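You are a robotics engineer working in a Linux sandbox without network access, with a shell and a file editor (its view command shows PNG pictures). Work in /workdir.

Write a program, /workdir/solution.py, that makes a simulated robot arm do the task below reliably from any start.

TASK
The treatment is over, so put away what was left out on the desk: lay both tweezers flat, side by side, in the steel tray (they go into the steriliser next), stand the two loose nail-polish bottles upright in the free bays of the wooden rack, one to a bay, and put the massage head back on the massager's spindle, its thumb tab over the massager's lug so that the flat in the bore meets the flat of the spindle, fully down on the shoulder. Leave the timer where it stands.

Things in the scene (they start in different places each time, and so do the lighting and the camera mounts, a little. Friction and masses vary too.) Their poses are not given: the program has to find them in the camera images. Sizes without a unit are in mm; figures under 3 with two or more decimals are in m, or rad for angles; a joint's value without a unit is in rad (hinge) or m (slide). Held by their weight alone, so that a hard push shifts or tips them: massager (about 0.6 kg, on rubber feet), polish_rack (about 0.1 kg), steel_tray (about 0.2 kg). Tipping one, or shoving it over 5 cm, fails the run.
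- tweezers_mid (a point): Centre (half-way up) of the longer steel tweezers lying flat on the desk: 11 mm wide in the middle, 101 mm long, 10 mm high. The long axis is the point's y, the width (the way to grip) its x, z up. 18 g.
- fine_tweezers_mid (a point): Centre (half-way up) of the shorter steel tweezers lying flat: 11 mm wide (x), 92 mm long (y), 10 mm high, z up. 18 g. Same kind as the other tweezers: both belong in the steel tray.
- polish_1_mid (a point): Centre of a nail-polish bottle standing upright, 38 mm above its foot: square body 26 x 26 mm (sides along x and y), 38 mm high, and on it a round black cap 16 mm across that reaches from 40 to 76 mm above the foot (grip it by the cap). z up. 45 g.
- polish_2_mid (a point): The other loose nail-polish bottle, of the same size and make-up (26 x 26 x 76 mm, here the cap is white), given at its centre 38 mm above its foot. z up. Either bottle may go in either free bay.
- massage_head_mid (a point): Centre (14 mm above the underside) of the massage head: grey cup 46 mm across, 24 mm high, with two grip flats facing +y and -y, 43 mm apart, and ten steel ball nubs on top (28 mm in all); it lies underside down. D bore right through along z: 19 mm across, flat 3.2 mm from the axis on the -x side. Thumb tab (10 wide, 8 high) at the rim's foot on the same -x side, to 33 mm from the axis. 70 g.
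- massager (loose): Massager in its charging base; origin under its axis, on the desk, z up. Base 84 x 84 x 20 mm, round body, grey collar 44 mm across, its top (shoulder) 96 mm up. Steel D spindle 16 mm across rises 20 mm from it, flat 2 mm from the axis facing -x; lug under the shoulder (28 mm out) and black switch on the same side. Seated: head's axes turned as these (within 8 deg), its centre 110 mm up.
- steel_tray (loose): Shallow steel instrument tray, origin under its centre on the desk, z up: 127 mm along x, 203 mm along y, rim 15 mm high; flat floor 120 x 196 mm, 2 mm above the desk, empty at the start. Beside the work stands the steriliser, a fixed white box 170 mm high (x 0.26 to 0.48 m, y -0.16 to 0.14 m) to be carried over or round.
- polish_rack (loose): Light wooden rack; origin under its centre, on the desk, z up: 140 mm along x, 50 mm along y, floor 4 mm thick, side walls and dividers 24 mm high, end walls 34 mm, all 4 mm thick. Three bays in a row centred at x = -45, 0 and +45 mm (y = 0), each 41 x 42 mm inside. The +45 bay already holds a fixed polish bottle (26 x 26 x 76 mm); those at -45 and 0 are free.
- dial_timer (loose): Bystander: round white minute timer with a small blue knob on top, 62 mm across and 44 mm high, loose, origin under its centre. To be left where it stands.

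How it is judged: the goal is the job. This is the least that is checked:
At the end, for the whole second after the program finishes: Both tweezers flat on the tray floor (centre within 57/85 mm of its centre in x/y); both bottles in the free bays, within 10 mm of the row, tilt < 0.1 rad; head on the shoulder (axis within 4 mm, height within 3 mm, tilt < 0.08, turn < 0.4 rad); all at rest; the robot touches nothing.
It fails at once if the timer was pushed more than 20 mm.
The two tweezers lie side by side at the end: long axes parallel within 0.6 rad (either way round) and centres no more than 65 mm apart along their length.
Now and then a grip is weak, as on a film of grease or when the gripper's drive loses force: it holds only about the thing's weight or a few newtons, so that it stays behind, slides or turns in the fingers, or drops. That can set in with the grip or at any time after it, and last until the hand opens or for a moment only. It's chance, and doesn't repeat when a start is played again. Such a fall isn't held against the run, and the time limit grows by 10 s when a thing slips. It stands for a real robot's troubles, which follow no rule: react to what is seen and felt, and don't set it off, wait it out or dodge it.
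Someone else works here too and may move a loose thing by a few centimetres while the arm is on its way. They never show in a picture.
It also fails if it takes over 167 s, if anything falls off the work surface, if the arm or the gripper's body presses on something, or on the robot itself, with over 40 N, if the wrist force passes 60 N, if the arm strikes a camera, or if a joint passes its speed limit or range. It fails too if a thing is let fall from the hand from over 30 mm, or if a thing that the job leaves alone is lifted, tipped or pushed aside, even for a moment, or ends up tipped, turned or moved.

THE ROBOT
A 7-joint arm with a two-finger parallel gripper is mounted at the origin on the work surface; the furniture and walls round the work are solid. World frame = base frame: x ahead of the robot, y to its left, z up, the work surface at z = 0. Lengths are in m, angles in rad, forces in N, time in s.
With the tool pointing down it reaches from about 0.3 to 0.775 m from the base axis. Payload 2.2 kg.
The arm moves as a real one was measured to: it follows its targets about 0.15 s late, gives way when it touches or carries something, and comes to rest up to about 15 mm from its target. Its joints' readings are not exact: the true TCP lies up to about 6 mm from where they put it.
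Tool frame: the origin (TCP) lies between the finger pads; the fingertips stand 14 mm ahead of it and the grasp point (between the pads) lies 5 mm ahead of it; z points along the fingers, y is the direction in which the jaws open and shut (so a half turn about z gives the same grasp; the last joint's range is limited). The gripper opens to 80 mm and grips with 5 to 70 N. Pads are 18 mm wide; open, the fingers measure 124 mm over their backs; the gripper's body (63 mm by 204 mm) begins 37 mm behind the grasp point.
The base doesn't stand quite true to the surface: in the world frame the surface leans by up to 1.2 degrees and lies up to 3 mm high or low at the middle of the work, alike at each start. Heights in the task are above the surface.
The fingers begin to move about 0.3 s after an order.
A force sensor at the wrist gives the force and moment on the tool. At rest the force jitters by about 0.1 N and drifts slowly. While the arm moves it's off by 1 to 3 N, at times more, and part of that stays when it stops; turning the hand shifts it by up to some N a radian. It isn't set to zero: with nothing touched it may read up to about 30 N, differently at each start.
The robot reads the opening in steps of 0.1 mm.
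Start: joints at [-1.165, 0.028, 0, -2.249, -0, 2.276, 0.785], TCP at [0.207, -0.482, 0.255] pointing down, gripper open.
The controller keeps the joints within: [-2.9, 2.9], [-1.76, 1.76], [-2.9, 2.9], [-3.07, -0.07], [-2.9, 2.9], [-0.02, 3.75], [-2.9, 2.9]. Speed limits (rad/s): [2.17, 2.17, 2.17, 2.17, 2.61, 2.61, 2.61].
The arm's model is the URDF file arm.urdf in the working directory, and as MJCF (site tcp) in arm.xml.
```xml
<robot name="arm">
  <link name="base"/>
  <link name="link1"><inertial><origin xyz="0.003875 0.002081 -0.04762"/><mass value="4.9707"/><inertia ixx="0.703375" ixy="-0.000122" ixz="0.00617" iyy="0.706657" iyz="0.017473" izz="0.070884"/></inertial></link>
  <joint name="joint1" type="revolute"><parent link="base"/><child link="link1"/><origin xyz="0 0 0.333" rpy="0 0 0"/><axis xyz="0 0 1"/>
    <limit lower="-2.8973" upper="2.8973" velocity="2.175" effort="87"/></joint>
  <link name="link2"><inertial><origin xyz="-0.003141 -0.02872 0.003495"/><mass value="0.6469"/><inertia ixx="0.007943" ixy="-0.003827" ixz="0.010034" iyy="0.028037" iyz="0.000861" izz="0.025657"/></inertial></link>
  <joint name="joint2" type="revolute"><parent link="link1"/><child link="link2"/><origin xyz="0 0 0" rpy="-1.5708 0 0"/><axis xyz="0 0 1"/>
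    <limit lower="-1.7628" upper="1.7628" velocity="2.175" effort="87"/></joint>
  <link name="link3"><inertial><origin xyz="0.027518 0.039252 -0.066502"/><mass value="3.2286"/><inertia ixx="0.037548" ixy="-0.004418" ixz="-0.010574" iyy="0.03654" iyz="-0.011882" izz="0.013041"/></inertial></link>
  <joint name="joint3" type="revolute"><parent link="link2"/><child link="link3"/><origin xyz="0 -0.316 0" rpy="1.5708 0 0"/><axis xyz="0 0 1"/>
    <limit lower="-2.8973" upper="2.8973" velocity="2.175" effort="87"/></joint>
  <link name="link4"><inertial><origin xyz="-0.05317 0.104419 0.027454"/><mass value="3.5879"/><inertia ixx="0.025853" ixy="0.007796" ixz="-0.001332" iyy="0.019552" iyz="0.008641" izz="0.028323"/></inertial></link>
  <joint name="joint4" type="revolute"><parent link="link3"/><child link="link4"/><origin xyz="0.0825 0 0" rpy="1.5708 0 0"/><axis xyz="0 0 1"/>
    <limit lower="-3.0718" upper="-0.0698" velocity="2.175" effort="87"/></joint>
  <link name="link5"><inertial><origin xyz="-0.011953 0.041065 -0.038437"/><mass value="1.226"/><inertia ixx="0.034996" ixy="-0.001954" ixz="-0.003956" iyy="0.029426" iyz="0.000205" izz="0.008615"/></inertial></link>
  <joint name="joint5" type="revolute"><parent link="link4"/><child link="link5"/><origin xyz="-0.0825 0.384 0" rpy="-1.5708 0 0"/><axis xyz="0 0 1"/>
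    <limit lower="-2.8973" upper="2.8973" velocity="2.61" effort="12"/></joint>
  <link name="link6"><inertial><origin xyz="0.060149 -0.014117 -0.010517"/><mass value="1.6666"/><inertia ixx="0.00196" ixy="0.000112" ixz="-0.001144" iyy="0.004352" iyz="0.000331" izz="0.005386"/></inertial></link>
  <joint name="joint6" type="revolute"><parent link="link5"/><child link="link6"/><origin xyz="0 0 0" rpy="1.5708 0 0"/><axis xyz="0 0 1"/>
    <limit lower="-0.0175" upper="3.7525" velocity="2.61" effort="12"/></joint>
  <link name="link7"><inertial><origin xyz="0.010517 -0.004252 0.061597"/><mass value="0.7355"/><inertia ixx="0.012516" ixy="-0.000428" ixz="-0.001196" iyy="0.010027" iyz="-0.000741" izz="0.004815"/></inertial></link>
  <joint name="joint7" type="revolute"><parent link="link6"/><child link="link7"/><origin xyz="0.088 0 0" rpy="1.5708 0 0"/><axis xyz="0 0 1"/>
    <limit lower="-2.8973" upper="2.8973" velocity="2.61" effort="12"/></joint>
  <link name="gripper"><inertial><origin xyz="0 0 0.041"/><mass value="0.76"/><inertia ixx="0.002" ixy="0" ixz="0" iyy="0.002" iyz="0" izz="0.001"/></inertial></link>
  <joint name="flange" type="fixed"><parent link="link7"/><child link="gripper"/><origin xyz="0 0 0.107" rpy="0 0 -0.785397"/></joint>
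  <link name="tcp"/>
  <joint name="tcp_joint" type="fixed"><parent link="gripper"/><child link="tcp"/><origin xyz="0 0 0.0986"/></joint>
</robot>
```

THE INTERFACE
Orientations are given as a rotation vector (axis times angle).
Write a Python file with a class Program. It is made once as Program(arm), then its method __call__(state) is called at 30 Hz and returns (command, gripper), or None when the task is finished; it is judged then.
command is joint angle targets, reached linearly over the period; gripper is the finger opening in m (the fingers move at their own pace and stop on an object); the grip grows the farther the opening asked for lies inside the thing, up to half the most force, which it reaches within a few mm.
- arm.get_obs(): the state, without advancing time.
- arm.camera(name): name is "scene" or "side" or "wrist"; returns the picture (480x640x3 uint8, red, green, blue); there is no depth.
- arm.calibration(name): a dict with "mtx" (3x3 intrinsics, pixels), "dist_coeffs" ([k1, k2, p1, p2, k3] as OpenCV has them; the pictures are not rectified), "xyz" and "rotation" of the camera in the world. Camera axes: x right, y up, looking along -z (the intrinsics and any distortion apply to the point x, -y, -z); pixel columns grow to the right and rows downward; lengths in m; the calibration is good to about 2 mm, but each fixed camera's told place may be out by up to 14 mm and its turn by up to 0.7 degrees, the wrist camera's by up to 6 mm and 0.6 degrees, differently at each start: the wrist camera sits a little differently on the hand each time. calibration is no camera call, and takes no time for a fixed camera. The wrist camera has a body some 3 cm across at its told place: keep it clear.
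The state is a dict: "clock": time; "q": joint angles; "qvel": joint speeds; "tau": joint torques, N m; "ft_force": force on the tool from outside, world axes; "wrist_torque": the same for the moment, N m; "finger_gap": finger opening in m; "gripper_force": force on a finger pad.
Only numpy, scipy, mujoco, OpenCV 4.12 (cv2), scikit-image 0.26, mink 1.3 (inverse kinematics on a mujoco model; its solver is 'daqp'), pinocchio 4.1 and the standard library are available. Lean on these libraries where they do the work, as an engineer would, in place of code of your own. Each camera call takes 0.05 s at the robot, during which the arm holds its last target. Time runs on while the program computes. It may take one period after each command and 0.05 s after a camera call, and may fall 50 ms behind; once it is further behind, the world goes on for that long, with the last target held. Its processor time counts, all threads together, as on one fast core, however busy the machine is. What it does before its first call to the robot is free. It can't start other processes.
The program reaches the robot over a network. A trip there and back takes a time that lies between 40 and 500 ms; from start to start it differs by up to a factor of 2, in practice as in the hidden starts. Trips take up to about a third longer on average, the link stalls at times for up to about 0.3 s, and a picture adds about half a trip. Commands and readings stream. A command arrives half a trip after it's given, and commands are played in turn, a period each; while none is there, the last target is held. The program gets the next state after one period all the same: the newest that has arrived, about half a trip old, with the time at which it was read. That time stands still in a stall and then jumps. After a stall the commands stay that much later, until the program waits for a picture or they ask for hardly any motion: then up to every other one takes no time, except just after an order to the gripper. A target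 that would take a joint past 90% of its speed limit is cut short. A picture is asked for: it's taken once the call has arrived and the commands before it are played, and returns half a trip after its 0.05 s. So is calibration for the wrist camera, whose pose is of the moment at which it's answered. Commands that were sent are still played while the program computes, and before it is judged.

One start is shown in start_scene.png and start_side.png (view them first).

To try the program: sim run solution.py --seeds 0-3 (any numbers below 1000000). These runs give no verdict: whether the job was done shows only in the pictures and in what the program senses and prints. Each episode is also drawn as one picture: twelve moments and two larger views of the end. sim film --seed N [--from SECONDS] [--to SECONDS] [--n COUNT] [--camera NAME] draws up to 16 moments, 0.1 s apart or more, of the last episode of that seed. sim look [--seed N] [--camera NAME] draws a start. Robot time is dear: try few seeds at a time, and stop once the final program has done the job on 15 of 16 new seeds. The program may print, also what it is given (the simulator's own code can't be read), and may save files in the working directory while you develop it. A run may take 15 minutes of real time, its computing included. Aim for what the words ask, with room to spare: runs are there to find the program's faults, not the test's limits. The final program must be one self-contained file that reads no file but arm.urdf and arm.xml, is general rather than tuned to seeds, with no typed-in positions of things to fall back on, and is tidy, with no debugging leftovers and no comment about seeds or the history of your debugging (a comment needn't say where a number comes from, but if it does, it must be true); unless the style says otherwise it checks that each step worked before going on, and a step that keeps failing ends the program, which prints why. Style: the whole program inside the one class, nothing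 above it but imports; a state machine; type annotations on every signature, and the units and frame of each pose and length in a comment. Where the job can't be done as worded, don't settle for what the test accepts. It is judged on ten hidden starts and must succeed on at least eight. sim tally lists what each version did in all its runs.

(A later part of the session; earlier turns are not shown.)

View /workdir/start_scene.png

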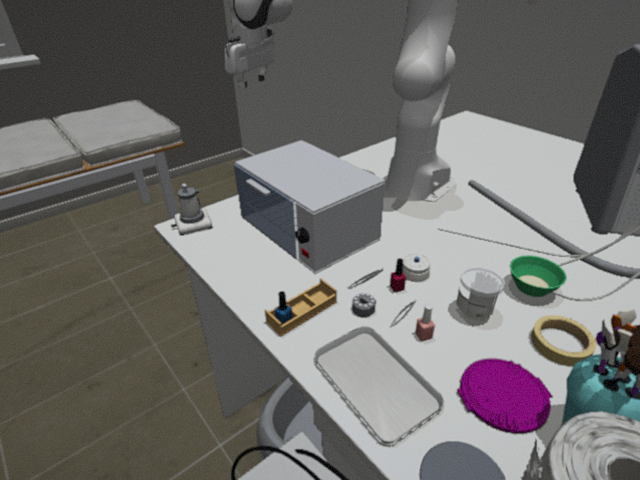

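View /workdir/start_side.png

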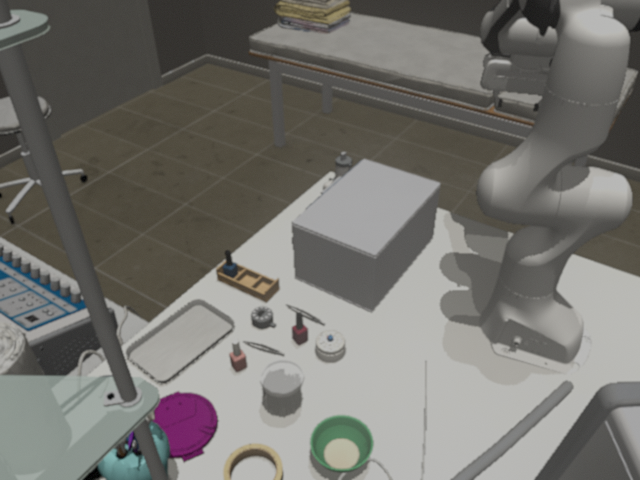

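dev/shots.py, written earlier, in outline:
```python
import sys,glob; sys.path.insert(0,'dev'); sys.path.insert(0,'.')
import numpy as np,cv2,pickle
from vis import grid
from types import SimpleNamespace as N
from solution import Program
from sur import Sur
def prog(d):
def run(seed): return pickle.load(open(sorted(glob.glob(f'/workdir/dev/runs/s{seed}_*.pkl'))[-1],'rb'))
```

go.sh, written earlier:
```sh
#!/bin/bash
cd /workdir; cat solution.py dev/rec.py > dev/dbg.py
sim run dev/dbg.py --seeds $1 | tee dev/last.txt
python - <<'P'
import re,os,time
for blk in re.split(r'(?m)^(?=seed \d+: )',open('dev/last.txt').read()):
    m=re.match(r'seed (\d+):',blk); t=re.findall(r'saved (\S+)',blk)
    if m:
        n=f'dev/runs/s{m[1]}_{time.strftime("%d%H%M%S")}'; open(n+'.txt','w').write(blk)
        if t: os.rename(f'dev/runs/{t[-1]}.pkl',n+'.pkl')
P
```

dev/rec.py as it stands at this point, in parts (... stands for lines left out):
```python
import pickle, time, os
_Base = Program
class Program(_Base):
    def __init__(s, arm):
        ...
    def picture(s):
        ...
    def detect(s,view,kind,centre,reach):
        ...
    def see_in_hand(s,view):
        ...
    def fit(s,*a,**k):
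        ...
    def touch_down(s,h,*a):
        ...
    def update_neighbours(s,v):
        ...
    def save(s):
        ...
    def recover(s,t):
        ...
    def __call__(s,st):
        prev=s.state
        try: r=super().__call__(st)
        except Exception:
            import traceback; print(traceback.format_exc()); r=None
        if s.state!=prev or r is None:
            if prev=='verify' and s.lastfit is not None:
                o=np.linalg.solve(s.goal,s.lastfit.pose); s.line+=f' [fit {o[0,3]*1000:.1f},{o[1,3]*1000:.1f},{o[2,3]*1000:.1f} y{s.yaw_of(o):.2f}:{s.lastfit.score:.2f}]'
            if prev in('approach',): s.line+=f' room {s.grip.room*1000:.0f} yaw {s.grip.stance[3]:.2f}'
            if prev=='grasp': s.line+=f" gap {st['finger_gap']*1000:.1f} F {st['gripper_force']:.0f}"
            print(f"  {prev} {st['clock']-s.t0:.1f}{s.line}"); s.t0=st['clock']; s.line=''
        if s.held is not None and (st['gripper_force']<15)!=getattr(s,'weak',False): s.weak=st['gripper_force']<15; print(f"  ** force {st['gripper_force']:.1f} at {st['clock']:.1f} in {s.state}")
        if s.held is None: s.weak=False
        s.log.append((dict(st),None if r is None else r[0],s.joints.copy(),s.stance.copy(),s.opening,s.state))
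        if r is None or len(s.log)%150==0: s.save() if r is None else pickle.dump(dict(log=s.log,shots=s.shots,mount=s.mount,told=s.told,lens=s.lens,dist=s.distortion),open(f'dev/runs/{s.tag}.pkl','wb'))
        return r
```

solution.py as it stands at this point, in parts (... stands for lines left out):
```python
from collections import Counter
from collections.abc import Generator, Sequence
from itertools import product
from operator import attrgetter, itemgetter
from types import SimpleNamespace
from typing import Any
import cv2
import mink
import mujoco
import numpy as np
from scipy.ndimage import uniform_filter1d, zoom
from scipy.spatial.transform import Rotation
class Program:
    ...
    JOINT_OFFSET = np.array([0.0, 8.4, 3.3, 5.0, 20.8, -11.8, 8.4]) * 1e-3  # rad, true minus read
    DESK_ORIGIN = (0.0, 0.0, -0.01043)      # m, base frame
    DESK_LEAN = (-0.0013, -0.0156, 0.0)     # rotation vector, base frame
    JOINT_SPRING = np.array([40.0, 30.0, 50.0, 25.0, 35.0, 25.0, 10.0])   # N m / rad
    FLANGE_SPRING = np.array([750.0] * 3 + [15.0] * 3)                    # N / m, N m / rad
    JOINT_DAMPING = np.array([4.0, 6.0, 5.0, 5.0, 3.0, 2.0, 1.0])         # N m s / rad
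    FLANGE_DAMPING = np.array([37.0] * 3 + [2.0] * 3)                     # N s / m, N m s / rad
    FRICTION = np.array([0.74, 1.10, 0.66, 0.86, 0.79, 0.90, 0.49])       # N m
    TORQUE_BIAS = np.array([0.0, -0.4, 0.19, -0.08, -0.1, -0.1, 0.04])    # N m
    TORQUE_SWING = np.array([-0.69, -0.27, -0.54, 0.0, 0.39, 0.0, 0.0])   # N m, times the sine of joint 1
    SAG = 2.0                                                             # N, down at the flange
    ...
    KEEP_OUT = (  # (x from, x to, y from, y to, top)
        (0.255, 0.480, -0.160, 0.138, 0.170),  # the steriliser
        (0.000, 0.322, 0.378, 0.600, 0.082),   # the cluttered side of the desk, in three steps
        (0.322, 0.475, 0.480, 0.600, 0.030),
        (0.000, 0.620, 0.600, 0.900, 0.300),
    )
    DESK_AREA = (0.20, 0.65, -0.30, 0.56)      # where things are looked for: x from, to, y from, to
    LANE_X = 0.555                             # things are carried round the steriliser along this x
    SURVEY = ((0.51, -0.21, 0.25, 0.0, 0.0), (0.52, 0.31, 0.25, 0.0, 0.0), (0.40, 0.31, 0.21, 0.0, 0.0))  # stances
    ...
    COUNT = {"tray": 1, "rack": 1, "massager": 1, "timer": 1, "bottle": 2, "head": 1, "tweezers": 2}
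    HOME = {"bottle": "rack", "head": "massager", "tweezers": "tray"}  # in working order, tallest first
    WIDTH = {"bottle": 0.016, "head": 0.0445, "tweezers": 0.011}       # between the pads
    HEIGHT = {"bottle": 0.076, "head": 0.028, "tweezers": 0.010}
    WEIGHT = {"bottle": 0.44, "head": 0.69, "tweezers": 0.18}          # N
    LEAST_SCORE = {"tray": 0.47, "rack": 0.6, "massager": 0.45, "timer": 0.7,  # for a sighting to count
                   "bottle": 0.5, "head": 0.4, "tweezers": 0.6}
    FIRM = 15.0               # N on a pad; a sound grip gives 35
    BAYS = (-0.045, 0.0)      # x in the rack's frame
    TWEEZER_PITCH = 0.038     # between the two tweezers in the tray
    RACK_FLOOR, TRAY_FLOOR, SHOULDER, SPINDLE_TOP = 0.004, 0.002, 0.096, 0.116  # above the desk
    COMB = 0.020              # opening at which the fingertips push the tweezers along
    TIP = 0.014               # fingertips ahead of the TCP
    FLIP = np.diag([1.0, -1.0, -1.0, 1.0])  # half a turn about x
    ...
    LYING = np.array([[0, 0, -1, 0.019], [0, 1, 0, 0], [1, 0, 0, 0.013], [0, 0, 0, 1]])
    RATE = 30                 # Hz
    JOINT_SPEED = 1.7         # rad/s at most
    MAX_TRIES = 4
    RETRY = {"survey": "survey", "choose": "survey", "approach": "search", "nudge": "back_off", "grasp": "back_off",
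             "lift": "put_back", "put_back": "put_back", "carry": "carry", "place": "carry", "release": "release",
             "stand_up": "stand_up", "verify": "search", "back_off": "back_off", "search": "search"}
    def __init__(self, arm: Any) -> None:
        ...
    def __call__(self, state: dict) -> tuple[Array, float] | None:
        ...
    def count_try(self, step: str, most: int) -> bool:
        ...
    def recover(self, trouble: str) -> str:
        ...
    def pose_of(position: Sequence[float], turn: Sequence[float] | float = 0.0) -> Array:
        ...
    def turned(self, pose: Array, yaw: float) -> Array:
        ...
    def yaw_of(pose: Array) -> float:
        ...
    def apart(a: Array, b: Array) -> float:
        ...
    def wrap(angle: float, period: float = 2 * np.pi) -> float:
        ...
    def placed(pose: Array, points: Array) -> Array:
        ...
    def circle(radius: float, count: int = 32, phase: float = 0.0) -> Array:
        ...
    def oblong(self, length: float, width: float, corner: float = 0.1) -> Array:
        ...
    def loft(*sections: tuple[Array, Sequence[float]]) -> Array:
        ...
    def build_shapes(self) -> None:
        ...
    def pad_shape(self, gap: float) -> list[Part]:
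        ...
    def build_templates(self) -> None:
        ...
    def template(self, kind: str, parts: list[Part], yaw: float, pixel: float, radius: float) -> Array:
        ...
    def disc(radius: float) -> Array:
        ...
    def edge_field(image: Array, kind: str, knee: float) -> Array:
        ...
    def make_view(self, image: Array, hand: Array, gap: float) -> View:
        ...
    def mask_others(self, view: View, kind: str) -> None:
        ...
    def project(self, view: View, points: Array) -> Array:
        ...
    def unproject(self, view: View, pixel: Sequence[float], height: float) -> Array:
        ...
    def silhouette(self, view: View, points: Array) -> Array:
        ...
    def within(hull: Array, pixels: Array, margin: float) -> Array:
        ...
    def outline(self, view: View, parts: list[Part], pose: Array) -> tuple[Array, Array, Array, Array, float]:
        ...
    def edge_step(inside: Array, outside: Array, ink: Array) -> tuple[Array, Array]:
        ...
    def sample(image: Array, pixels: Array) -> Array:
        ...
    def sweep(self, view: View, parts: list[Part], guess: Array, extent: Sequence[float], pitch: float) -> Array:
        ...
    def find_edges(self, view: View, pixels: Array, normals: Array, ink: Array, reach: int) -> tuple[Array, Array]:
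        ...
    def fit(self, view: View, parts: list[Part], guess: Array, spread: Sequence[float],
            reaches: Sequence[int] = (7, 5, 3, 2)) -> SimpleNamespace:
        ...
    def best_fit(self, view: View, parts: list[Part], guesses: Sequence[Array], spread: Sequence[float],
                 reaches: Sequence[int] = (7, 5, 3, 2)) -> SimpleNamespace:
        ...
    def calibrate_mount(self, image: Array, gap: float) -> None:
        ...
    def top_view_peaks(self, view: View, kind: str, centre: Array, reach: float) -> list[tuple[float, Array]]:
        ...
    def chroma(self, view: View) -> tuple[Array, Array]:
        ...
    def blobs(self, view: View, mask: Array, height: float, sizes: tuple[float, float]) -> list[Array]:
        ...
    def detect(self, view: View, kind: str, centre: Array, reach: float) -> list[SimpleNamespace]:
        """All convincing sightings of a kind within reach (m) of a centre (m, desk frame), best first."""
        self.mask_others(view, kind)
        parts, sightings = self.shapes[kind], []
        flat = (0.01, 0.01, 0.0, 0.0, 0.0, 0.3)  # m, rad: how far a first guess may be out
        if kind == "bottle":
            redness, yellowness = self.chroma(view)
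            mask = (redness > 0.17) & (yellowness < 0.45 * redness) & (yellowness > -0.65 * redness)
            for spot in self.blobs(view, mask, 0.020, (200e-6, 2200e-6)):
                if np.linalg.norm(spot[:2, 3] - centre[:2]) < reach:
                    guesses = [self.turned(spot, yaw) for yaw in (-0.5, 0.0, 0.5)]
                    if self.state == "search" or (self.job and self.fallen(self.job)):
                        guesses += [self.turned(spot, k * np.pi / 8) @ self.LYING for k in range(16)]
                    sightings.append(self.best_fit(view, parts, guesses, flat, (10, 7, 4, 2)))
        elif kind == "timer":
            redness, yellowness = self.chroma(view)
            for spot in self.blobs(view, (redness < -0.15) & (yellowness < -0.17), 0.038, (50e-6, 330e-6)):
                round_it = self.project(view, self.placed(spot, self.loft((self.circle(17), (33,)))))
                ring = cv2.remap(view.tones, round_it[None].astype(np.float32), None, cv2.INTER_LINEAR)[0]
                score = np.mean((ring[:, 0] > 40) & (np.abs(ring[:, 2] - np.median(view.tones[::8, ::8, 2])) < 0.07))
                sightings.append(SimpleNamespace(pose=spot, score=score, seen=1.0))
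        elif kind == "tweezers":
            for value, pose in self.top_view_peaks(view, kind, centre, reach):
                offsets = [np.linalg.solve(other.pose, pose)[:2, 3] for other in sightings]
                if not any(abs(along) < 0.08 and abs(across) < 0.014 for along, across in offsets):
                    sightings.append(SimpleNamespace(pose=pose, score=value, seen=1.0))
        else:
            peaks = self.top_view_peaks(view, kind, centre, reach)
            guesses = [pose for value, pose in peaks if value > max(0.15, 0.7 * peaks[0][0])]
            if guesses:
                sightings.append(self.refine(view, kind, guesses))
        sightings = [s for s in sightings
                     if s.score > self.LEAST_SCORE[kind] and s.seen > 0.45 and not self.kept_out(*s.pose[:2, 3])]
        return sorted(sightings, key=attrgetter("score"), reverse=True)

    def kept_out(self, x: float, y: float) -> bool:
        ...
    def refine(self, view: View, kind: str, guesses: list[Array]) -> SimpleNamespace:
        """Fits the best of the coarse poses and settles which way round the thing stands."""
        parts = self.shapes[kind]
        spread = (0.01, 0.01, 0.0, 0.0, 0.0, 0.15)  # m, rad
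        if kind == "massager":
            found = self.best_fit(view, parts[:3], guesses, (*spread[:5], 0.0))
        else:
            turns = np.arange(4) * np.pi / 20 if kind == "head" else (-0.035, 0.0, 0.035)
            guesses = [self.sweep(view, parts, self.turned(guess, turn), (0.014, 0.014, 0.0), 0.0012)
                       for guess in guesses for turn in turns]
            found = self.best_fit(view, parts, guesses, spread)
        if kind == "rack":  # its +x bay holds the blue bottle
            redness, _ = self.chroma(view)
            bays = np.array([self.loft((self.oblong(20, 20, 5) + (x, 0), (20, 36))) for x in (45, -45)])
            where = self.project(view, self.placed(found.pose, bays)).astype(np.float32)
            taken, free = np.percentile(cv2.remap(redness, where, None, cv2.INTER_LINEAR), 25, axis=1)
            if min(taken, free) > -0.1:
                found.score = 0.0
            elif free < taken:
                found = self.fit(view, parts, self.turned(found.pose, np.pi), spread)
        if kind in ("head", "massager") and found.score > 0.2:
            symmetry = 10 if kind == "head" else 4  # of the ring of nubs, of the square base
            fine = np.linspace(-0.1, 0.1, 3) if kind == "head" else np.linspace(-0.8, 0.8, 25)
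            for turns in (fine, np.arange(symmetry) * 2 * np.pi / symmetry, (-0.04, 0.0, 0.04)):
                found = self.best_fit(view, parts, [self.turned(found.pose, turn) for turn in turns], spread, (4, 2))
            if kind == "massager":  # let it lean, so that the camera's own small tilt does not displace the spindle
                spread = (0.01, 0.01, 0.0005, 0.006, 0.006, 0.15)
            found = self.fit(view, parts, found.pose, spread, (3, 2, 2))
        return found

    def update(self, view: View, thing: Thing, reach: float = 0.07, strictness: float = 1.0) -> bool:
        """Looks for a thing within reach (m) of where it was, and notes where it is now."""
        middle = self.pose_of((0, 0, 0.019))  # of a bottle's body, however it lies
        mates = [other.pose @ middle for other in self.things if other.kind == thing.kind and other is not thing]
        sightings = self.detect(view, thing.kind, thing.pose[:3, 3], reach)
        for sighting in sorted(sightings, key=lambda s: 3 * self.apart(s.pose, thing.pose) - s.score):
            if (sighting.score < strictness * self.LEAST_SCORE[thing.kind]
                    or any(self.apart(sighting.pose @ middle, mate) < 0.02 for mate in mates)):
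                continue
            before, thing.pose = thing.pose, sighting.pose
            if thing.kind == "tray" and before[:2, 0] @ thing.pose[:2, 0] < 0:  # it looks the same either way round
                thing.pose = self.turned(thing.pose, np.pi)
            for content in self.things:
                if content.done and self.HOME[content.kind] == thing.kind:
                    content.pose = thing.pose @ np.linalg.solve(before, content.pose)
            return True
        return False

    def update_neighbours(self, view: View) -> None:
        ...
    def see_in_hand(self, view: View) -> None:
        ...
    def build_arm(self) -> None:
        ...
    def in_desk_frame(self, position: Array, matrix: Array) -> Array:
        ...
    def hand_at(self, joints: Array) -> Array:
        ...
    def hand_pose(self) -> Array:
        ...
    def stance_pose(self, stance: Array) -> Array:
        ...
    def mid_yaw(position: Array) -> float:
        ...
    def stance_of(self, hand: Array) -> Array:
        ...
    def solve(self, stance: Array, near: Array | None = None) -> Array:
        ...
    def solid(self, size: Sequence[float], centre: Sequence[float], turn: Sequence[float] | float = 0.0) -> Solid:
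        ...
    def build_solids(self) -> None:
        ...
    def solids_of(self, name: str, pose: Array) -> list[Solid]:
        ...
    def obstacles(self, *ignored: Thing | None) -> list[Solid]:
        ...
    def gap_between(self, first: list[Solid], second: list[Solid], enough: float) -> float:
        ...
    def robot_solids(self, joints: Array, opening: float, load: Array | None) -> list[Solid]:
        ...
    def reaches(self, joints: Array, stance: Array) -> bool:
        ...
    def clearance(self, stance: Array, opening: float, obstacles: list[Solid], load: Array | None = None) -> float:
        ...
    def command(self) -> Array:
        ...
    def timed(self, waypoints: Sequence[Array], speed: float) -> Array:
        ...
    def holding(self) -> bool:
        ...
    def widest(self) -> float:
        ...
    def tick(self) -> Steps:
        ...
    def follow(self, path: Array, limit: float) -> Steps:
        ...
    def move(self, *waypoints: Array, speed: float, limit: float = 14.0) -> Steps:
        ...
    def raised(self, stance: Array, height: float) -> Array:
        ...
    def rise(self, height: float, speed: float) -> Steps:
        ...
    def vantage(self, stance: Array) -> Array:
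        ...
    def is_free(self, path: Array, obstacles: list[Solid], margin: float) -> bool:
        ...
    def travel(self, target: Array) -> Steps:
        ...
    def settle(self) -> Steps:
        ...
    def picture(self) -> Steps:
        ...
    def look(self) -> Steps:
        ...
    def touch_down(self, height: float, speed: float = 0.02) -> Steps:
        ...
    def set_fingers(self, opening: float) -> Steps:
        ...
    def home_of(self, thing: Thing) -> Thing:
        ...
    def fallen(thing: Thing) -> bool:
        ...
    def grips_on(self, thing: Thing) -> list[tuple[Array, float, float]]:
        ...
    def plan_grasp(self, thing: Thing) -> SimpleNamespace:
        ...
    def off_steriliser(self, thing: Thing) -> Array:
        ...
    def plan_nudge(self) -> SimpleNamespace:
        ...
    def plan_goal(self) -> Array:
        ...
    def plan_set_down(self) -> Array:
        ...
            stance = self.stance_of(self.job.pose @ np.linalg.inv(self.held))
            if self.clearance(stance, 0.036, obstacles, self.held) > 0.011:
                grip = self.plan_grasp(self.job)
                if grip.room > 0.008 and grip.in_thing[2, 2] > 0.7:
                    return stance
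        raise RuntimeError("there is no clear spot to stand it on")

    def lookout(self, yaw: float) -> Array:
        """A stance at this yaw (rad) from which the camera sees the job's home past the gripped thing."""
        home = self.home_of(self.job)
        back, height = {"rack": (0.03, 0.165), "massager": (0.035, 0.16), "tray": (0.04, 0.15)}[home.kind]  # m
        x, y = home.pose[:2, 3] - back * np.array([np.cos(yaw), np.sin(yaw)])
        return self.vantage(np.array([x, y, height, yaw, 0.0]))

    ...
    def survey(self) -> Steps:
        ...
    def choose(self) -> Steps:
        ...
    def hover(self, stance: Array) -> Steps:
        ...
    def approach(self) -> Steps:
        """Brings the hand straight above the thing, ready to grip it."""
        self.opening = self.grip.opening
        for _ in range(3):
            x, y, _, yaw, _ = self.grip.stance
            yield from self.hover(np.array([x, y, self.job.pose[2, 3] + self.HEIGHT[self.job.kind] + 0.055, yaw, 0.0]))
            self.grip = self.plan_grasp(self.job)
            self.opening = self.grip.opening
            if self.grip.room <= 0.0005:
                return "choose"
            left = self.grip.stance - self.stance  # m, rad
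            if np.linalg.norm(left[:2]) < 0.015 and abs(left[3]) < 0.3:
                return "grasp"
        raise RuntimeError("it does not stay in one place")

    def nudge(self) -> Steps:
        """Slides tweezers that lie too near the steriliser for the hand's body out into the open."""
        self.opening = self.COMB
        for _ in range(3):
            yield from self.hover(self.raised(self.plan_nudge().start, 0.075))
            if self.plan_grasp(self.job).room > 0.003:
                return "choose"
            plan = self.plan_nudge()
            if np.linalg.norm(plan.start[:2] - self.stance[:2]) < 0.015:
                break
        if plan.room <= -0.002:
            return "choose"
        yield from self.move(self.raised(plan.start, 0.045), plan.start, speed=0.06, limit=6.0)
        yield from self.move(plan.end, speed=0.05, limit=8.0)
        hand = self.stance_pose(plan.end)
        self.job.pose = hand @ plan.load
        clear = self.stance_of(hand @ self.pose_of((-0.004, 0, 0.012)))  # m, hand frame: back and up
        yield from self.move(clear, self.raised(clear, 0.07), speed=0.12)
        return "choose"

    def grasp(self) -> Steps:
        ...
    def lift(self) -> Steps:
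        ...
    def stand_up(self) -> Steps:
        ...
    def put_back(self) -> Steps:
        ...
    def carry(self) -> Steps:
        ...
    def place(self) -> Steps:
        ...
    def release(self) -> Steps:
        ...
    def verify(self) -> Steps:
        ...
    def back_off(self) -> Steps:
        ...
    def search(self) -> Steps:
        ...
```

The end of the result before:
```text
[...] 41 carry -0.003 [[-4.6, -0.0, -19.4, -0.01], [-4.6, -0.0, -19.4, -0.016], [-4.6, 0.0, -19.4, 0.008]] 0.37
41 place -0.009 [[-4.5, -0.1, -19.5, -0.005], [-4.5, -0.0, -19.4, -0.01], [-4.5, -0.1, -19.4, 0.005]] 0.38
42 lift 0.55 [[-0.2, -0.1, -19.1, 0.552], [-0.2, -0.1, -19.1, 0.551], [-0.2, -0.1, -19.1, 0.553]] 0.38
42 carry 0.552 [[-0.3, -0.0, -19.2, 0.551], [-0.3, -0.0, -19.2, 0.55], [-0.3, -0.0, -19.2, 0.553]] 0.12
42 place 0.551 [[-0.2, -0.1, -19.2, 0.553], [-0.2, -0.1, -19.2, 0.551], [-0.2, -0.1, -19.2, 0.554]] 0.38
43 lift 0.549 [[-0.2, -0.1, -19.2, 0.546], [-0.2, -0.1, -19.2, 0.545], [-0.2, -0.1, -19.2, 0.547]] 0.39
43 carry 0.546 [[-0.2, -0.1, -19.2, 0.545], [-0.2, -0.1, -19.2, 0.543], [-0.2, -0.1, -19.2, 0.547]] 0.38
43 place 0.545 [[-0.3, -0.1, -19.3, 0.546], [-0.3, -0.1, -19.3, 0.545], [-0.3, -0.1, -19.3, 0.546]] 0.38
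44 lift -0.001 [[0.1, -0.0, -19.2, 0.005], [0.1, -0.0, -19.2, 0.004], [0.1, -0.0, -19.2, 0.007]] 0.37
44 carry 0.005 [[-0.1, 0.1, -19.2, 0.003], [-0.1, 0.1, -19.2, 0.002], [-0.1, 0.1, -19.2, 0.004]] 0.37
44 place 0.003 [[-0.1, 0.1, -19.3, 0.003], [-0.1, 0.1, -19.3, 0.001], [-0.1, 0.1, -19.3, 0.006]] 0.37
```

```bash
cd /workdir && md5sum solution.py && sim run solution.py --seeds 100-103
```

```text
347b85bd8e8953bdd300b392bd5b9fe4  solution.py
seed 100: ran (32.93 s, 2.57 s of it while the program computed)
  peaks (forces smoothed over 0.04 s; joint_speed as a share of its limit): {'wrist_N': 2.62, 'joint_speed': 0.42}
  printed:
    7.0 s, survey: saw 0 timer of 1
    15.1 s, survey: saw 0 timer of 1
    23.1 s, survey: saw 0 timer of 1
    31.0 s, survey: saw 0 timer of 1
    Giving up: 'survey' keeps failing.
seed 101: ran (109.1 s, 4.92 s of it while the program computed)
  peaks (forces smoothed over 0.04 s; joint_speed as a share of its limit): {'wrist_N': 8.44, 'joint_speed': 0.65}
  printed:
    21.4 s: bottle 1 is in its place.
    34.4 s: bottle 2 is in its place.
    40.4 s, lift head: the grip has gone weak
    61.3 s: head is in its place.
    68.8 s, lift tweezers 2: the grip has gone weak
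    85.7 s: tweezers 2 is in its place.
    107.4 s: tweezers 1 is in its place.
    107.7 s: everything is put away.
seed 102: ran (105.12 s, 6.08 s of it while the program computed)
  peaks (forces smoothed over 0.04 s; joint_speed as a share of its limit): {'wrist_N': 8.34, 'joint_speed': 0.65}; upsets: ['tweezers was moved 26 mm at 6.1 s']
  printed:
    22.1 s: bottle 1 is in its place.
    35.6 s: bottle 2 is in its place.
    41.9 s, approach head: it does not stay in one place
    64.5 s: head is in its place.
    81.2 s: tweezers 2 is in its place.
    103.3 s: tweezers 1 is in its place.
    103.6 s: everything is put away.
seed 103: ran (102.42 s, 5.82 s of it while the program computed)
  peaks (forces smoothed over 0.04 s; joint_speed as a share of its limit): {'wrist_N': 8.31, 'joint_speed': 0.64}; upsets: ['tweezers was moved 18 mm at 6.2 s']
  printed:
    18.6 s, carry bottle 1: cannot see the rack
    20.0 s, carry bottle 1: cannot see the rack
    27.3 s: bottle 1 is in its place.
    45.6 s: bottle 2 is in its place.
    64.6 s: head is in its place.
    79.1 s: tweezers 1 is in its place.
    100.7 s: tweezers 2 is in its place.
    101.0 s: everything is put away.
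seed 100 drawn, picture: /workdir/pics/film_25_100.png
seed 101 drawn, picture: /workdir/pics/film_25_101.png
seed 102 drawn, picture: /workdir/pics/film_25_102.png
seed 103 drawn, picture: /workdir/pics/film_25_103.png
4 run
```

```bash
cd /workdir && cp dev/rec.py dev/rec_full.py && sed -i 's/        if s.state!=prev or r is None:/        if (s.tries["survey"]>=1 and st["clock"]>7) or s.tries["carry bottle 1"]>=1 and s.state=="place" or st["clock"]>43: r=None\n        if s.state!=prev or r is None:/' dev/rec.py && dev/go.sh 100,102,103; cp dev/rec_full.py dev/rec.py
```

```text
seed 100: ran (9.13 s, 0.62 s of it while the program computed)
  peaks (forces smoothed over 0.04 s; joint_speed as a share of its limit): {'wrist_N': 1.44, 'joint_speed': 0.4}
  printed:
    saved 2296234_3485
    7.0 s, survey: saw 0 timer of 1
      survey 7.7 [tray 561,411,3.04:0.79] [rack ] [rack 552,-240,-0.04:0.98] [mass 560,209,0.34:0.82] [time ] [time ] [time ]
    saved 2296234_3485
seed 102: ran (45.22 s, 3.96 s of it while the program computed)
  peaks (forces smoothed over 0.04 s; joint_speed as a share of its limit): {'wrist_N': 3.91, 'joint_speed': 0.65}; upsets: ['tweezers was moved 26 mm at 6.1 s']
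  printed:
    saved 2296234_3486
      survey 6.7 [tray 547,410,-0.04:0.75] [rack 554,207,-0.02:0.98] [mass ] [mass 567,-240,0.06:0.73] [time 279,254,0.00:1.00] [bott 350,272,0.38:0.80 447,267,-0.02:0.74] [head 402,392,0.25:0.65] [twee 390,214,0.17:0.98 355,340,0.17:0.97]
      approach 2.7 [bott 350,273,0.38:0.80] room 12 yaw 0.38
      grasp 3.1 gap 14.7 F 35
      lift 1.0 [held 0.5,-0.2,-60.1 y0.05 p-0.006:0.74]
      carry 2.4 [held 0.7,-0.1,-60.1 y0.05 p-0.007:0.79] [rack 554,207,-0.02:0.98]
      place 3.8 [touch True +0.4]
      release 1.5
    22.4 s: bottle 1 is in its place.
      verify 0.9 [fit -0.3,-0.6,1.4 y-0.02:0.83]
      approach 1.5 [bott 447,267,0.03:0.80] <tweezers 1 moved 4> room 12 yaw 1.60
      grasp 2.9 gap 14.7 F 35
      lift 1.0 [held 0.3,0.0,-60.3 y-1.57 p0.020:0.76]
      carry 2.3 [held 0.5,-0.1,-60.3 y-1.57 p0.020:0.79] [rack 554,208,-0.02:0.92]
      place 3.5 [touch True +0.5]
      release 1.5
    35.9 s: bottle 2 is in its place.
      verify 0.9 [fit 0.0,0.3,-0.2 y-0.01:0.90]
    42.4 s, approach head: it does not stay in one place
      approach 6.4 [head 403,394,0.25:0.60] <tweezers 2 moved 4> [head 403,394,0.25:0.64] [head 403,394,0.25:0.61] room 4 yaw 2.60
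      search 1.0 [head 402,394,0.25:0.61]
    saved 2296234_3486
seed 103: ran (24.36 s, 2.77 s of it while the program computed)
  peaks (forces smoothed over 0.04 s; joint_speed as a share of its limit): {'wrist_N': 3.72, 'joint_speed': 0.63}; upsets: ['tweezers was moved 18 mm at 6.2 s']
  printed:
    saved 2296234_3489
      survey 6.7 [tray 550,396,0.09:0.79] [rack ] [rack 551,-237,0.05:0.92] [mass 557,202,0.14:0.77] [time 282,252,0.00:1.00] [bott 394,394,-0.41:0.81 348,276,-0.14:0.76] [head 444,268,-0.29:0.69] [twee 378,318,3.05:0.99 401,210,3.05:0.98]
      approach 2.7 [bott 394,395,-0.37:0.80] <tweezers 1 moved 4> room 12 yaw -0.37
      grasp 3.0 gap 14.8 F 35
      lift 1.0 [held 0.4,0.2,-60.1 y0.00 p-0.012:0.93]
    18.7 s, carry bottle 1: cannot see the rack
    20.0 s, carry bottle 1: cannot see the rack
    21.4 s, carry bottle 1: cannot see the rack
    22.7 s, carry bottle 1: cannot see the rack
    Giving up: 'carry bottle 1' keeps failing.
      carry 9.1 [held 0.5,0.2,-60.1 y0.00 p-0.015:0.94] [rack ] [rack ] [held 0.5,0.2,-60.1 y0.00 p-0.015:0.94] [rack ] [rack ] [held 0.5,0.2,-60.1 y0.00 p-0.016:0.94] [rack ] [rack ] [held 0.5,0.2,-60.1 y0.00 p-0.016:0.94] [rack ] [rack ]
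    saved 2296234_3489
seed 100 drawn, picture: /workdir/pics/film_28_100.png
seed 102 drawn, picture: /workdir/pics/film_28_102.png
seed 103 drawn, picture: /workdir/pics/film_28_103.png
3 run
```

```bash
cd /workdir && cat > dev/t12.py <<'E'
import sys; sys.path.insert(0,'dev')
from shots import *
out=[]
d=run(100); P=prog(d)
for s in d['shots'][1:3]:
    v=restore(P,s); r,y=P.chroma(v); c=P.project(v,np.array([.281,.26,.04])).astype(int); w=np.s_[c[1]-45:c[1]+45,c[0]-45:c[0]+45]
    out.append(s['im'][...,::-1].copy()); m=(r<-.15)&(y<-.17); print(r[w].min(),y[w].min(),m[w].sum(),[b[:2,3] for b in P.blobs(v,m,.038,(1e-6,1))],[b[:2,3] for b in P.blobs(v,m,.038,(50e-6,330e-6))])
    P.LEAST_SCORE=dict.fromkeys(P.LEAST_SCORE,0.); print([(x.pose[:2,3],x.score) for x in P.detect(v,'timer',np.array([.3,.3,0]),.2)])
    out[-1][m]=(0,255,0)
d=run(103); P=prog(d); s=d['shots'][5]; v=restore(P,s); P.LEAST_SCORE=dict.fromkeys(P.LEAST_SCORE,-1.)
rk=next(t for t in P.things if t.kind=='rack'); P.mask_others(v,'rack'); pk=P.top_view_peaks(v,'rack',rk.pose[:3,3],.07); print([(round(x,2),p[:2,3]*1000,P.yaw_of(p)) for x,p in pk])
r=P.refine(v,'rack',[p for x,p in pk if x>.7*pk[0][0]]); print(r.score,r.seen,r.pose[:2,3],P.yaw_of(r.pose))
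f=P.fit(v,P.shapes['rack'],rk.pose,(.01,.01,0,0,0,.15)); print(f.score,f.seen,f.pose[:2,3])
red,_=P.chroma(v); bays=np.array([P.loft((P.oblong(20,20,5)+(x,0),(20,36))) for x in (45,-45)]); wh=P.project(v,P.placed(f.pose,bays)).astype(np.float32); print(np.percentile(cv2.remap(red,wh,None,1),25,axis=1))
im=s['im'][...,::-1].copy()
for u in P.outline(v,P.shapes['rack'],r.pose)[1]: cv2.circle(im,tuple(u.astype(int)),1,(0,255,0),-1)
out+= [im,d['shots'][0]['im'][...,::-1].copy()]
cv2.imwrite('dev/m.png',grid(out,2))
E
OMP_NUM_THREADS=1 python dev/t12.py
```

View /workdir/dev/m.png

```text
-0.21687078 -0.25538015 24 [] []
[]
-0.19648957 -0.23677015 35 [array([0.28, 0.27])] []
[]
[(0.55, array([ 559.34, -237.  ]), 0.0), (0.5, array([ 514.34, -237.  ]), 0.0), (0.41, array([ 538.34, -234.  ]), 0.0)]
0.0 1.0 [ 0.55 -0.24] 0.05126692159461847
0.976334013785387 1.0 [ 0.55 -0.24]
[-0.1  0.2]
```

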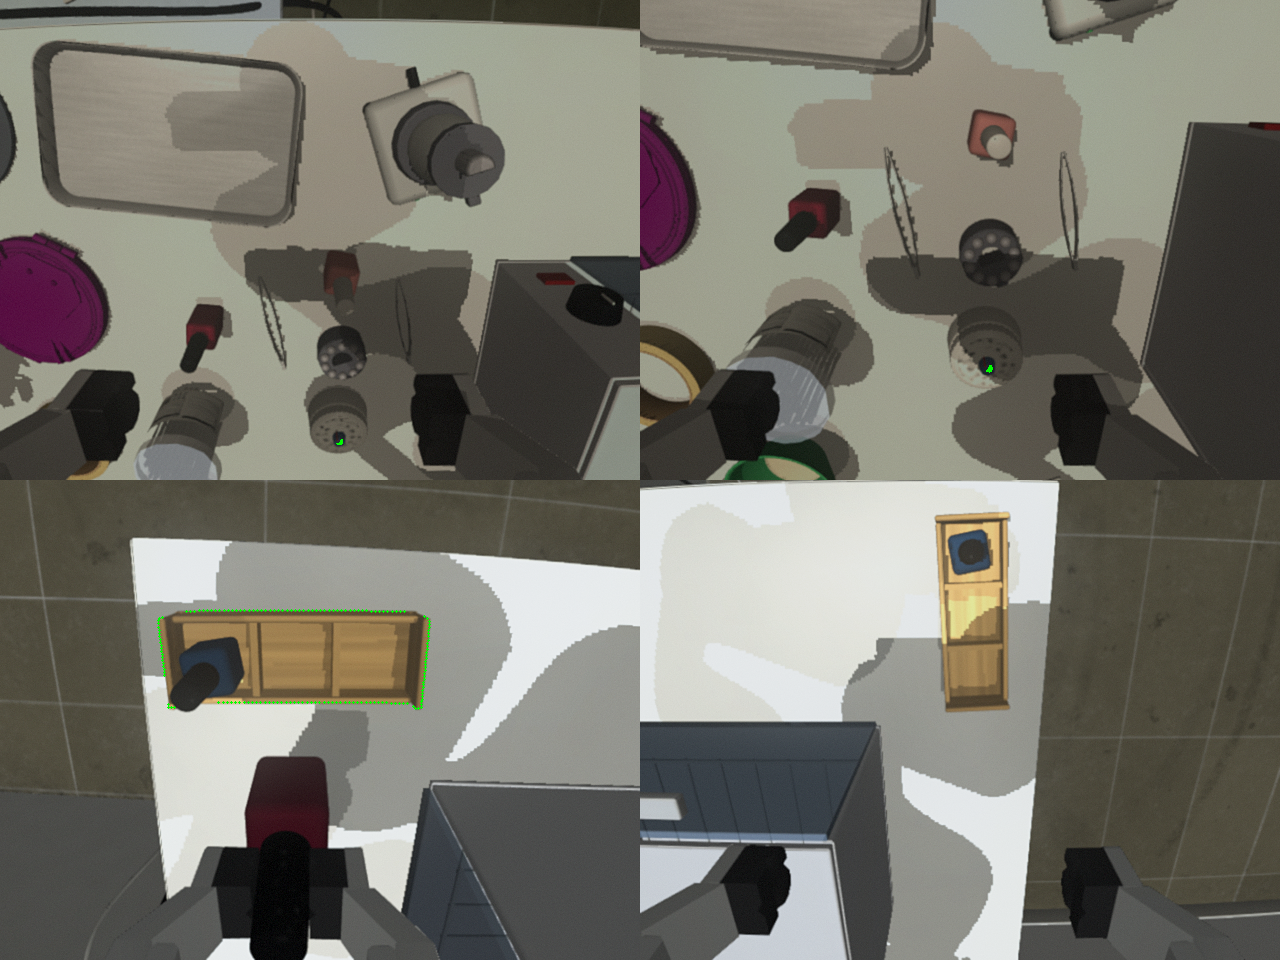

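```bash
cd /workdir && python - <<'E'
s=open('solution.py').read()
def rep(a,b,n=1):
    global s
    assert s.count(a)==n,(a,s.count(a)); s=s.replace(a,b)
a=s.index('        elif kind == "timer":\n'); b=s.index('        elif kind == "tweezers":\n            for value')
s=s[:a]+'''        elif kind == "timer":  # a knob that is bluer and darker than the white face all round it
            redness, yellowness = self.chroma(view)
            shade, window = -np.log(view.tones[..., 0] + 12), np.ones((41, 41), np.uint8)
            bluer, darker = (cv2.morphologyEx(m, cv2.MORPH_TOPHAT, window) for m in (-redness - yellowness, shade))
            for spot in self.blobs(view, (bluer > 0.2) & (darker > 0.2), 0.038, (40e-6, 330e-6)):
                face, knob = (self.project(view, self.placed(spot, self.loft((self.circle(radius), (height,)))))[None]
                              for radius, height in ((17, 33), (3, 38)))  # mm
                paler, warmer = (self.sample(m, face) - np.median(self.sample(m, knob))
                                 for m in (-shade, redness + yellowness))
                white = (paler > 0.15) & (warmer > 0.15) & (np.abs(self.sample(redness, face)) < 0.17)
                sightings.append(SimpleNamespace(pose=spot, score=white.mean(), seen=1.0))
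'''+s[b:]
rep('''            taken, free = np.percentile(cv2.remap(redness, where, None, cv2.INTER_LINEAR), 25, axis=1)
            if min(taken, free) > -0.1:
                found.score = 0.0
            elif free < taken:
''','''            taken, free = np.percentile(self.sample(redness, where), 25, axis=1)
            if free < taken:
''')
rep('''            where = self.project(view, self.placed(found.pose, bays)).astype(np.float32)
''','''            where = self.project(view, self.placed(found.pose, bays))
''')
rep('''            if thing.kind == "tray" and before[:2, 0] @ thing.pose[:2, 0] < 0:  # it looks the same either way round
''','''            if thing.kind in ("tray", "rack") and before[:2, 0] @ thing.pose[:2, 0] < 0:  # alike either way round
''')
a=s.index('        self.opening = self.grip.opening\n        for _ in range(3):'); b=s.index('    def nudge(')
s=s[:a]+'''        self.opening = self.grip.opening
        for _ in range(2):
            yield from self.hover(self.over_grip())
            self.grip = self.plan_grasp(self.job)
            self.opening = self.grip.opening
            if self.grip.room <= 0.0005:
                return "choose"
            left = self.grip.stance - self.stance  # m, rad
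            if np.linalg.norm(left[:2]) < 0.015 and abs(left[3]) < 0.3:
                return "grasp"
        yield from self.travel(self.over_grip())
        return "grasp"

'''+s[b:]
rep('''    def lookout(self, yaw''','''    def over_grip(self) -> Array:
        """The upright stance above the planned grip from which the job's thing is looked at."""
        x, y, _, yaw, _ = self.grip.stance
        return np.array([x, y, self.job.pose[2, 3] + self.HEIGHT[self.job.kind] + 0.055, yaw, 0.0])

    def lookout(self, yaw''')
open('solution.py','w').write(s)
E
cat > dev/t13.py <<'E'
# stress test of all detectors on recorded pictures, dimmed / brightened / tinted in patches
import sys; sys.path.insert(0,'dev')
from shots import *
from collections import defaultdict
mode=sys.argv[1]; rng=np.random.default_rng(1)
def spoil(im):
    f=im.astype(np.float32); m=np.percentile(f.mean(2),75)
    if mode=='dim': f=f*min(1,85/m)+rng.normal(0,1.2,f.shape)
    if mode=='bright': f=f*250/m
    if mode=='tint':
        for _ in range(2):
            mask=cv2.resize(rng.normal(size=(6,8)),(640,480),interpolation=cv2.INTER_CUBIC)>0.3
            f[mask]*=np.exp(rng.uniform(-.08,.08,3))*rng.uniform(.65,1)
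    return np.clip(f,0,255).astype(np.uint8)
T,F,M=defaultdict(list),defaultdict(list),defaultdict(list)
for seed in sys.argv[2:]:
    d=run(seed); P=prog(d); TH=dict(P.LEAST_SCORE); P.LEAST_SCORE=dict.fromkeys(TH,0.0)
    for s in d['shots']: s['im']=spoil(s['im'])
    if len(d['shots'])>3: truth=d['shots'][3]['things']
    else:
        truth=[dict(name=k,kind=k,pose=P.pose_of((x/1e3,y/1e3,0),a),done=False) for k,x,y,a in (('tray',561,411,3.04),('rack',552,-240,-.04),('massager',560,209,.34),('timer',280,270,0),('bottle',445,270,0),('bottle',400,394,0),('head',352,272,0),('tweezers',390,212,0),('tweezers',388,334,0))]
    m0=P.mount; P.mount=d['told'].copy(); f0=P.fit; L=[]
    P.fit=lambda *a,**k:(L.append(f0(*a,**k)),L[-1])[1]
    try: P.calibrate_mount(np.mean([s['im'] for s in d['shots'][1:3]],0),.08)
    except RuntimeError: pass
    T['pads',0].append(round(L[-1].score,2)); F['pads',0].append(round(np.abs(P.mount-m0)[:3,3].max()*1000,1)); P.mount=m0; del P.fit
    for n,s in enumerate(d['shots'][:3]):
        v=restore(P,s)
        for kind in P.COUNT:
            P.things=[N(**t) for t in truth if list(P.COUNT).index(t['kind'])<list(P.COUNT).index(kind)]
            R=P.detect(v,kind,P.unproject(v,(320,220),0),.22)
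            for r in R:
                ok=any(t['kind']==kind and P.apart(t['pose'],r.pose)<.022 and (kind not in('rack','massager','head') or len(d['shots'])==3 or abs(P.wrap(P.yaw_of(t['pose'])-P.yaw_of(r.pose)))<.3) for t in truth)
                (T if ok else F)[kind,n].append(round(float(r.score),2))
            for t in truth:
                due=(n==0 and t['pose'][1,3]<0) or (n==1 and t['pose'][1,3]>0) or (n==2 and t['pose'][1,3]>0 and t['pose'][0,3]<.48)
                if t['kind']==kind and due and not any(P.apart(t['pose'],r.pose)<.022 and r.score>TH[kind] for r in R): M[kind,n].append(seed)
    for s in d['shots'][3:]:
        v=restore(P,s)
        if s['state'] in('approach','nudge','carry') or (s['state']=='verify' and P.job.kind=='tweezers'):
            t=P.home_of(P.job) if s['state']=='carry' else P.job
            R=[r for r in P.detect(v,t.kind,t.pose[:3,3],.07)]; good=[r for r in R if P.apart(r.pose,t.pose)<.03]; key=(t.kind,3+(s['state']=='verify'))
            if good: T[key].append(round(float(good[0].score),2))
            if not good or good[0].score<TH[t.kind]: M[key].append(seed)
print(mode)
for k in sorted(set(T)|set(F)|set(M)): print(' ',k,'true',len(T[k]),[float(x) for x in sorted(T[k])[:4]],'false',[float(x) for x in sorted(F[k])[::-1][:4]],'MISSED '+str(M[k]) if M[k] else '')
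E
export OMP_NUM_THREADS=1; for m in plain dim bright tint; do python dev/t13.py $m 0 5 6 7 8 40 41 42 43 44 100 102 103 > dev/st_$m.txt 2>&1 & done; wait; cat dev/st_*.txt
```

```text
bright
  ('bottle', 1) true 26 [0.68, 0.71, 0.72, 0.73] false [] 
  ('bottle', 2) true 26 [0.65, 0.69, 0.7, 0.72] false [] 
  ('bottle', 3) true 27 [0.64, 0.72, 0.72, 0.73] false [] 
  ('head', 0) true 0 [] false [0.37, 0.32, 0.31, 0.3] 
  ('head', 1) true 13 [0.5, 0.54, 0.55, 0.6] false [] 
  ('head', 2) true 13 [0.57, 0.58, 0.6, 0.61] false [] 
  ('head', 3) true 13 [0.59, 0.6, 0.64, 0.65] false [] 
  ('massager', 0) true 6 [0.66, 0.71, 0.72, 0.73] false [0.23, 0.22, 0.21, 0.21] 
  ('massager', 1) true 7 [0.7, 0.72, 0.73, 0.77] false [0.27, 0.24, 0.21, 0.2] 
  ('massager', 2) true 0 [] false [0.27, 0.22, 0.2, 0.19] 
  ('massager', 3) true 10 [0.66, 0.67, 0.7, 0.73] false [] 
  ('pads', 0) true 13 [0.76, 0.78, 0.79, 0.8] false [0.1, 0.0, 0.0, 0.0] 
  ('rack', 0) true 7 [0.9, 0.9, 0.92, 0.94] false [0.22] 
  ('rack', 1) true 6 [0.94, 0.95, 0.95, 0.97] false [0.33, 0.21, 0.2, 0.18] 
  ('rack', 2) true 1 [0.98] false [0.22, 0.16, 0.15, 0.14] 
  ('rack', 3) true 26 [0.79, 0.9, 0.91, 0.91] false [] 
  ('timer', 0) true 0 [] false [0.66, 0.66] 
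  ('timer', 1) true 13 [1.0, 1.0, 1.0, 1.0] false [0.75, 0.69, 0.66, 0.5] 
  ('timer', 2) true 13 [0.56, 1.0, 1.0, 1.0] false [0.5, 0.47, 0.31, 0.25] MISSED ['7']
  ('tray', 0) true 0 [] false [0.47, 0.45, 0.44, 0.41] 
  ('tray', 1) true 13 [0.57, 0.72, 0.72, 0.73] false [] 
  ('tray', 2) true 0 [] false [0.42, 0.37, 0.34, 0.33] 
  ('tray', 3) true 20 [0.61, 0.62, 0.71, 0.71] false [] 
  ('tweezers', 0) true 0 [] false [0.51, 0.43, 0.34, 0.31] 
  ('tweezers', 1) true 25 [0.78, 0.82, 0.86, 0.87] false [0.99, 0.8, 0.79, 0.78] MISSED ['102']
  ('tweezers', 2) true 26 [0.84, 0.85, 0.91, 0.94] false [] 
  ('tweezers', 3) true 34 [0.74, 0.8, 0.84, 0.85] false [] 
  ('tweezers', 4) true 20 [0.61, 0.67, 0.67, 0.68] false [] 
dim
  ('bottle', 1) true 26 [0.69, 0.7, 0.72, 0.72] false [] 
  ('bottle', 2) true 26 [0.64, 0.71, 0.73, 0.73] false [] 
  ('bottle', 3) true 27 [0.6, 0.7, 0.7, 0.72] false [] 
  ('head', 0) true 0 [] false [0.33, 0.31, 0.3, 0.3] 
  ('head', 1) true 13 [0.5, 0.53, 0.54, 0.6] false [] 
  ('head', 2) true 13 [0.56, 0.57, 0.6, 0.61] false [] 
  ('head', 3) true 13 [0.6, 0.61, 0.63, 0.64] false [] 
  ('massager', 0) true 6 [0.66, 0.7, 0.71, 0.72] false [0.22, 0.21, 0.21, 0.21] 
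  ('massager', 1) true 7 [0.7, 0.72, 0.74, 0.77] false [0.26, 0.25, 0.22, 0.2] 
  ('massager', 2) true 0 [] false [0.26, 0.21, 0.19, 0.17] 
  ('massager', 3) true 10 [0.66, 0.69, 0.73, 0.73] false [] 
  ('pads', 0) true 13 [0.76, 0.78, 0.79, 0.79] false [0.1, 0.0, 0.0, 0.0] 
  ('rack', 0) true 7 [0.91, 0.91, 0.93, 0.93] false [0.14] 
  ('rack', 1) true 6 [0.94, 0.95, 0.95, 0.97] false [0.27, 0.26, 0.18, 0.17] 
  ('rack', 2) true 2 [0.95, 0.97] false [0.19, 0.16, 0.15, 0.13] 
  ('rack', 3) true 26 [0.86, 0.91, 0.92, 0.93] false [] 
  ('timer', 1) true 13 [1.0, 1.0, 1.0, 1.0] false [0.75, 0.62, 0.59, 0.47] 
  ('timer', 2) true 13 [0.56, 1.0, 1.0, 1.0] false [0.44, 0.28, 0.16, 0.09] MISSED ['7']
  ('tray', 0) true 0 [] false [0.47, 0.45, 0.44, 0.41] 
  ('tray', 1) true 13 [0.57, 0.73, 0.73, 0.75] false [] 
  ('tray', 2) true 0 [] false [0.42, 0.35, 0.33, 0.31] 
  ('tray', 3) true 20 [0.71, 0.74, 0.75, 0.76] false [] 
  ('tweezers', 0) true 0 [] false [0.5, 0.43, 0.25, 0.25] 
  ('tweezers', 1) true 25 [0.77, 0.82, 0.84, 0.86] false [0.99, 0.82, 0.79, 0.78] MISSED ['102']
  ('tweezers', 2) true 26 [0.84, 0.86, 0.92, 0.93] false [] 
  ('tweezers', 3) true 34 [0.74, 0.82, 0.84, 0.86] false [] 
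  ('tweezers', 4) true 20 [0.68, 0.69, 0.74, 0.76] false [] 
plain
  ('bottle', 1) true 26 [0.69, 0.73, 0.73, 0.73] false [] 
  ('bottle', 2) true 26 [0.65, 0.7, 0.72, 0.73] false [] 
  ('bottle', 3) true 27 [0.63, 0.72, 0.73, 0.73] false [] 
  ('head', 0) true 0 [] false [0.36, 0.33, 0.31, 0.3] 
  ('head', 1) true 13 [0.5, 0.53, 0.55, 0.6] false [] 
  ('head', 2) true 13 [0.57, 0.58, 0.6, 0.61] false [] 
  ('head', 3) true 13 [0.6, 0.61, 0.64, 0.64] false [] 
  ('massager', 0) true 6 [0.66, 0.71, 0.72, 0.73] false [0.23, 0.22, 0.22, 0.21] 
  ('massager', 1) true 7 [0.7, 0.72, 0.74, 0.77] false [0.27, 0.25, 0.22, 0.2] 
  ('massager', 2) true 0 [] false [0.27, 0.21, 0.2, 0.19] 
  ('massager', 3) true 10 [0.67, 0.7, 0.73, 0.74] false [] 
  ('pads', 0) true 13 [0.76, 0.78, 0.79, 0.8] false [0.1, 0.0, 0.0, 0.0] 
  ('rack', 0) true 7 [0.9, 0.9, 0.92, 0.94] false [0.14] 
  ('rack', 1) true 6 [0.95, 0.95, 0.95, 0.97] false [0.32, 0.2, 0.18, 0.16] 
  ('rack', 2) true 1 [0.98] false [0.21, 0.17, 0.16, 0.14] 
  ('rack', 3) true 26 [0.86, 0.91, 0.92, 0.93] false [] 
  ('timer', 0) true 0 [] false [0.66] 
  ('timer', 1) true 13 [1.0, 1.0, 1.0, 1.0] false [0.69, 0.66, 0.47, 0.38] 
  ('timer', 2) true 13 [0.56, 1.0, 1.0, 1.0] false [0.66, 0.47, 0.31, 0.16] MISSED ['7']
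  ('tray', 0) true 0 [] false [0.46, 0.45, 0.44, 0.41] 
  ('tray', 1) true 13 [0.57, 0.72, 0.73, 0.75] false [] 
  ('tray', 2) true 0 [] false [0.42, 0.35, 0.34, 0.32] 
  ('tray', 3) true 20 [0.71, 0.73, 0.76, 0.76] false [] 
  ('tweezers', 0) true 0 [] false [0.51, 0.43, 0.33, 0.31] 
  ('tweezers', 1) true 25 [0.77, 0.82, 0.85, 0.86] false [0.99, 0.8, 0.79, 0.78] MISSED ['102']
  ('tweezers', 2) true 26 [0.83, 0.86, 0.92, 0.94] false [] 
  ('tweezers', 3) true 34 [0.73, 0.82, 0.84, 0.85] false [] 
  ('tweezers', 4) true 20 [0.62, 0.69, 0.7, 0.72] false [] 
tint
  ('bottle', 1) true 26 [0.17, 0.69, 0.73, 0.73] false [0.27, 0.23, 0.23, 0.23] MISSED ['8']
  ('bottle', 2) true 25 [0.18, 0.65, 0.71, 0.71] false [0.12, 0.03] MISSED ['5', '103']
  ('bottle', 3) true 27 [0.31, 0.63, 0.73, 0.73] false [] MISSED ['8']
  ('head', 0) true 0 [] false [0.36, 0.34, 0.31, 0.31] 
  ('head', 1) true 13 [0.49, 0.53, 0.54, 0.6] false [] 
  ('head', 2) true 13 [0.56, 0.58, 0.6, 0.61] false [] 
  ('head', 3) true 13 [0.6, 0.6, 0.63, 0.63] false [] 
  ('massager', 0) true 6 [0.66, 0.71, 0.72, 0.72] false [0.25, 0.24, 0.21, 0.21] 
  ('massager', 1) true 7 [0.7, 0.71, 0.75, 0.76] false [0.28, 0.25, 0.23, 0.17] 
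  ('massager', 2) true 0 [] false [0.27, 0.25, 0.23, 0.21] 
  ('massager', 3) true 10 [0.67, 0.7, 0.73, 0.74] false [] 
  ('pads', 0) true 13 [0.76, 0.78, 0.79, 0.8] false [0.1, 0.0, 0.0, 0.0] 
  ('rack', 0) true 7 [0.9, 0.9, 0.92, 0.94] false [0.14, 0.12, 0.11] 
  ('rack', 1) true 6 [0.95, 0.95, 0.95, 0.97] false [0.32, 0.21, 0.2, 0.18] 
  ('rack', 2) true 1 [0.98] false [0.21, 0.18, 0.18, 0.14] 
  ('rack', 3) true 26 [0.86, 0.91, 0.92, 0.93] false [] 
  ('timer', 0) true 0 [] false [0.75, 0.75] 
  ('timer', 1) true 13 [0.81, 1.0, 1.0, 1.0] false [0.69, 0.66, 0.59, 0.5] 
  ('timer', 2) true 13 [0.25, 0.56, 0.69, 1.0] false [0.62, 0.47, 0.31, 0.31] MISSED ['5', '7', '8']
  ('tray', 0) true 0 [] false [0.55, 0.49, 0.47, 0.47] 
  ('tray', 1) true 13 [0.58, 0.72, 0.73, 0.76] false [] 
  ('tray', 2) true 0 [] false [0.51, 0.46, 0.36, 0.36] 
  ('tray', 3) true 20 [0.71, 0.74, 0.75, 0.75] false [] 
  ('tweezers', 0) true 0 [] false [0.53, 0.53, 0.5, 0.5] 
  ('tweezers', 1) true 25 [0.68, 0.75, 0.82, 0.85] false [0.99, 0.8, 0.8, 0.79] MISSED ['102']
  ('tweezers', 2) true 26 [0.83, 0.86, 0.87, 0.88] false [0.73] 
  ('tweezers', 3) true 34 [0.67, 0.69, 0.7, 0.7] false [] 
  ('tweezers', 4) true 20 [0.58, 0.6, 0.63, 0.67] false [] MISSED ['6', '44']
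```

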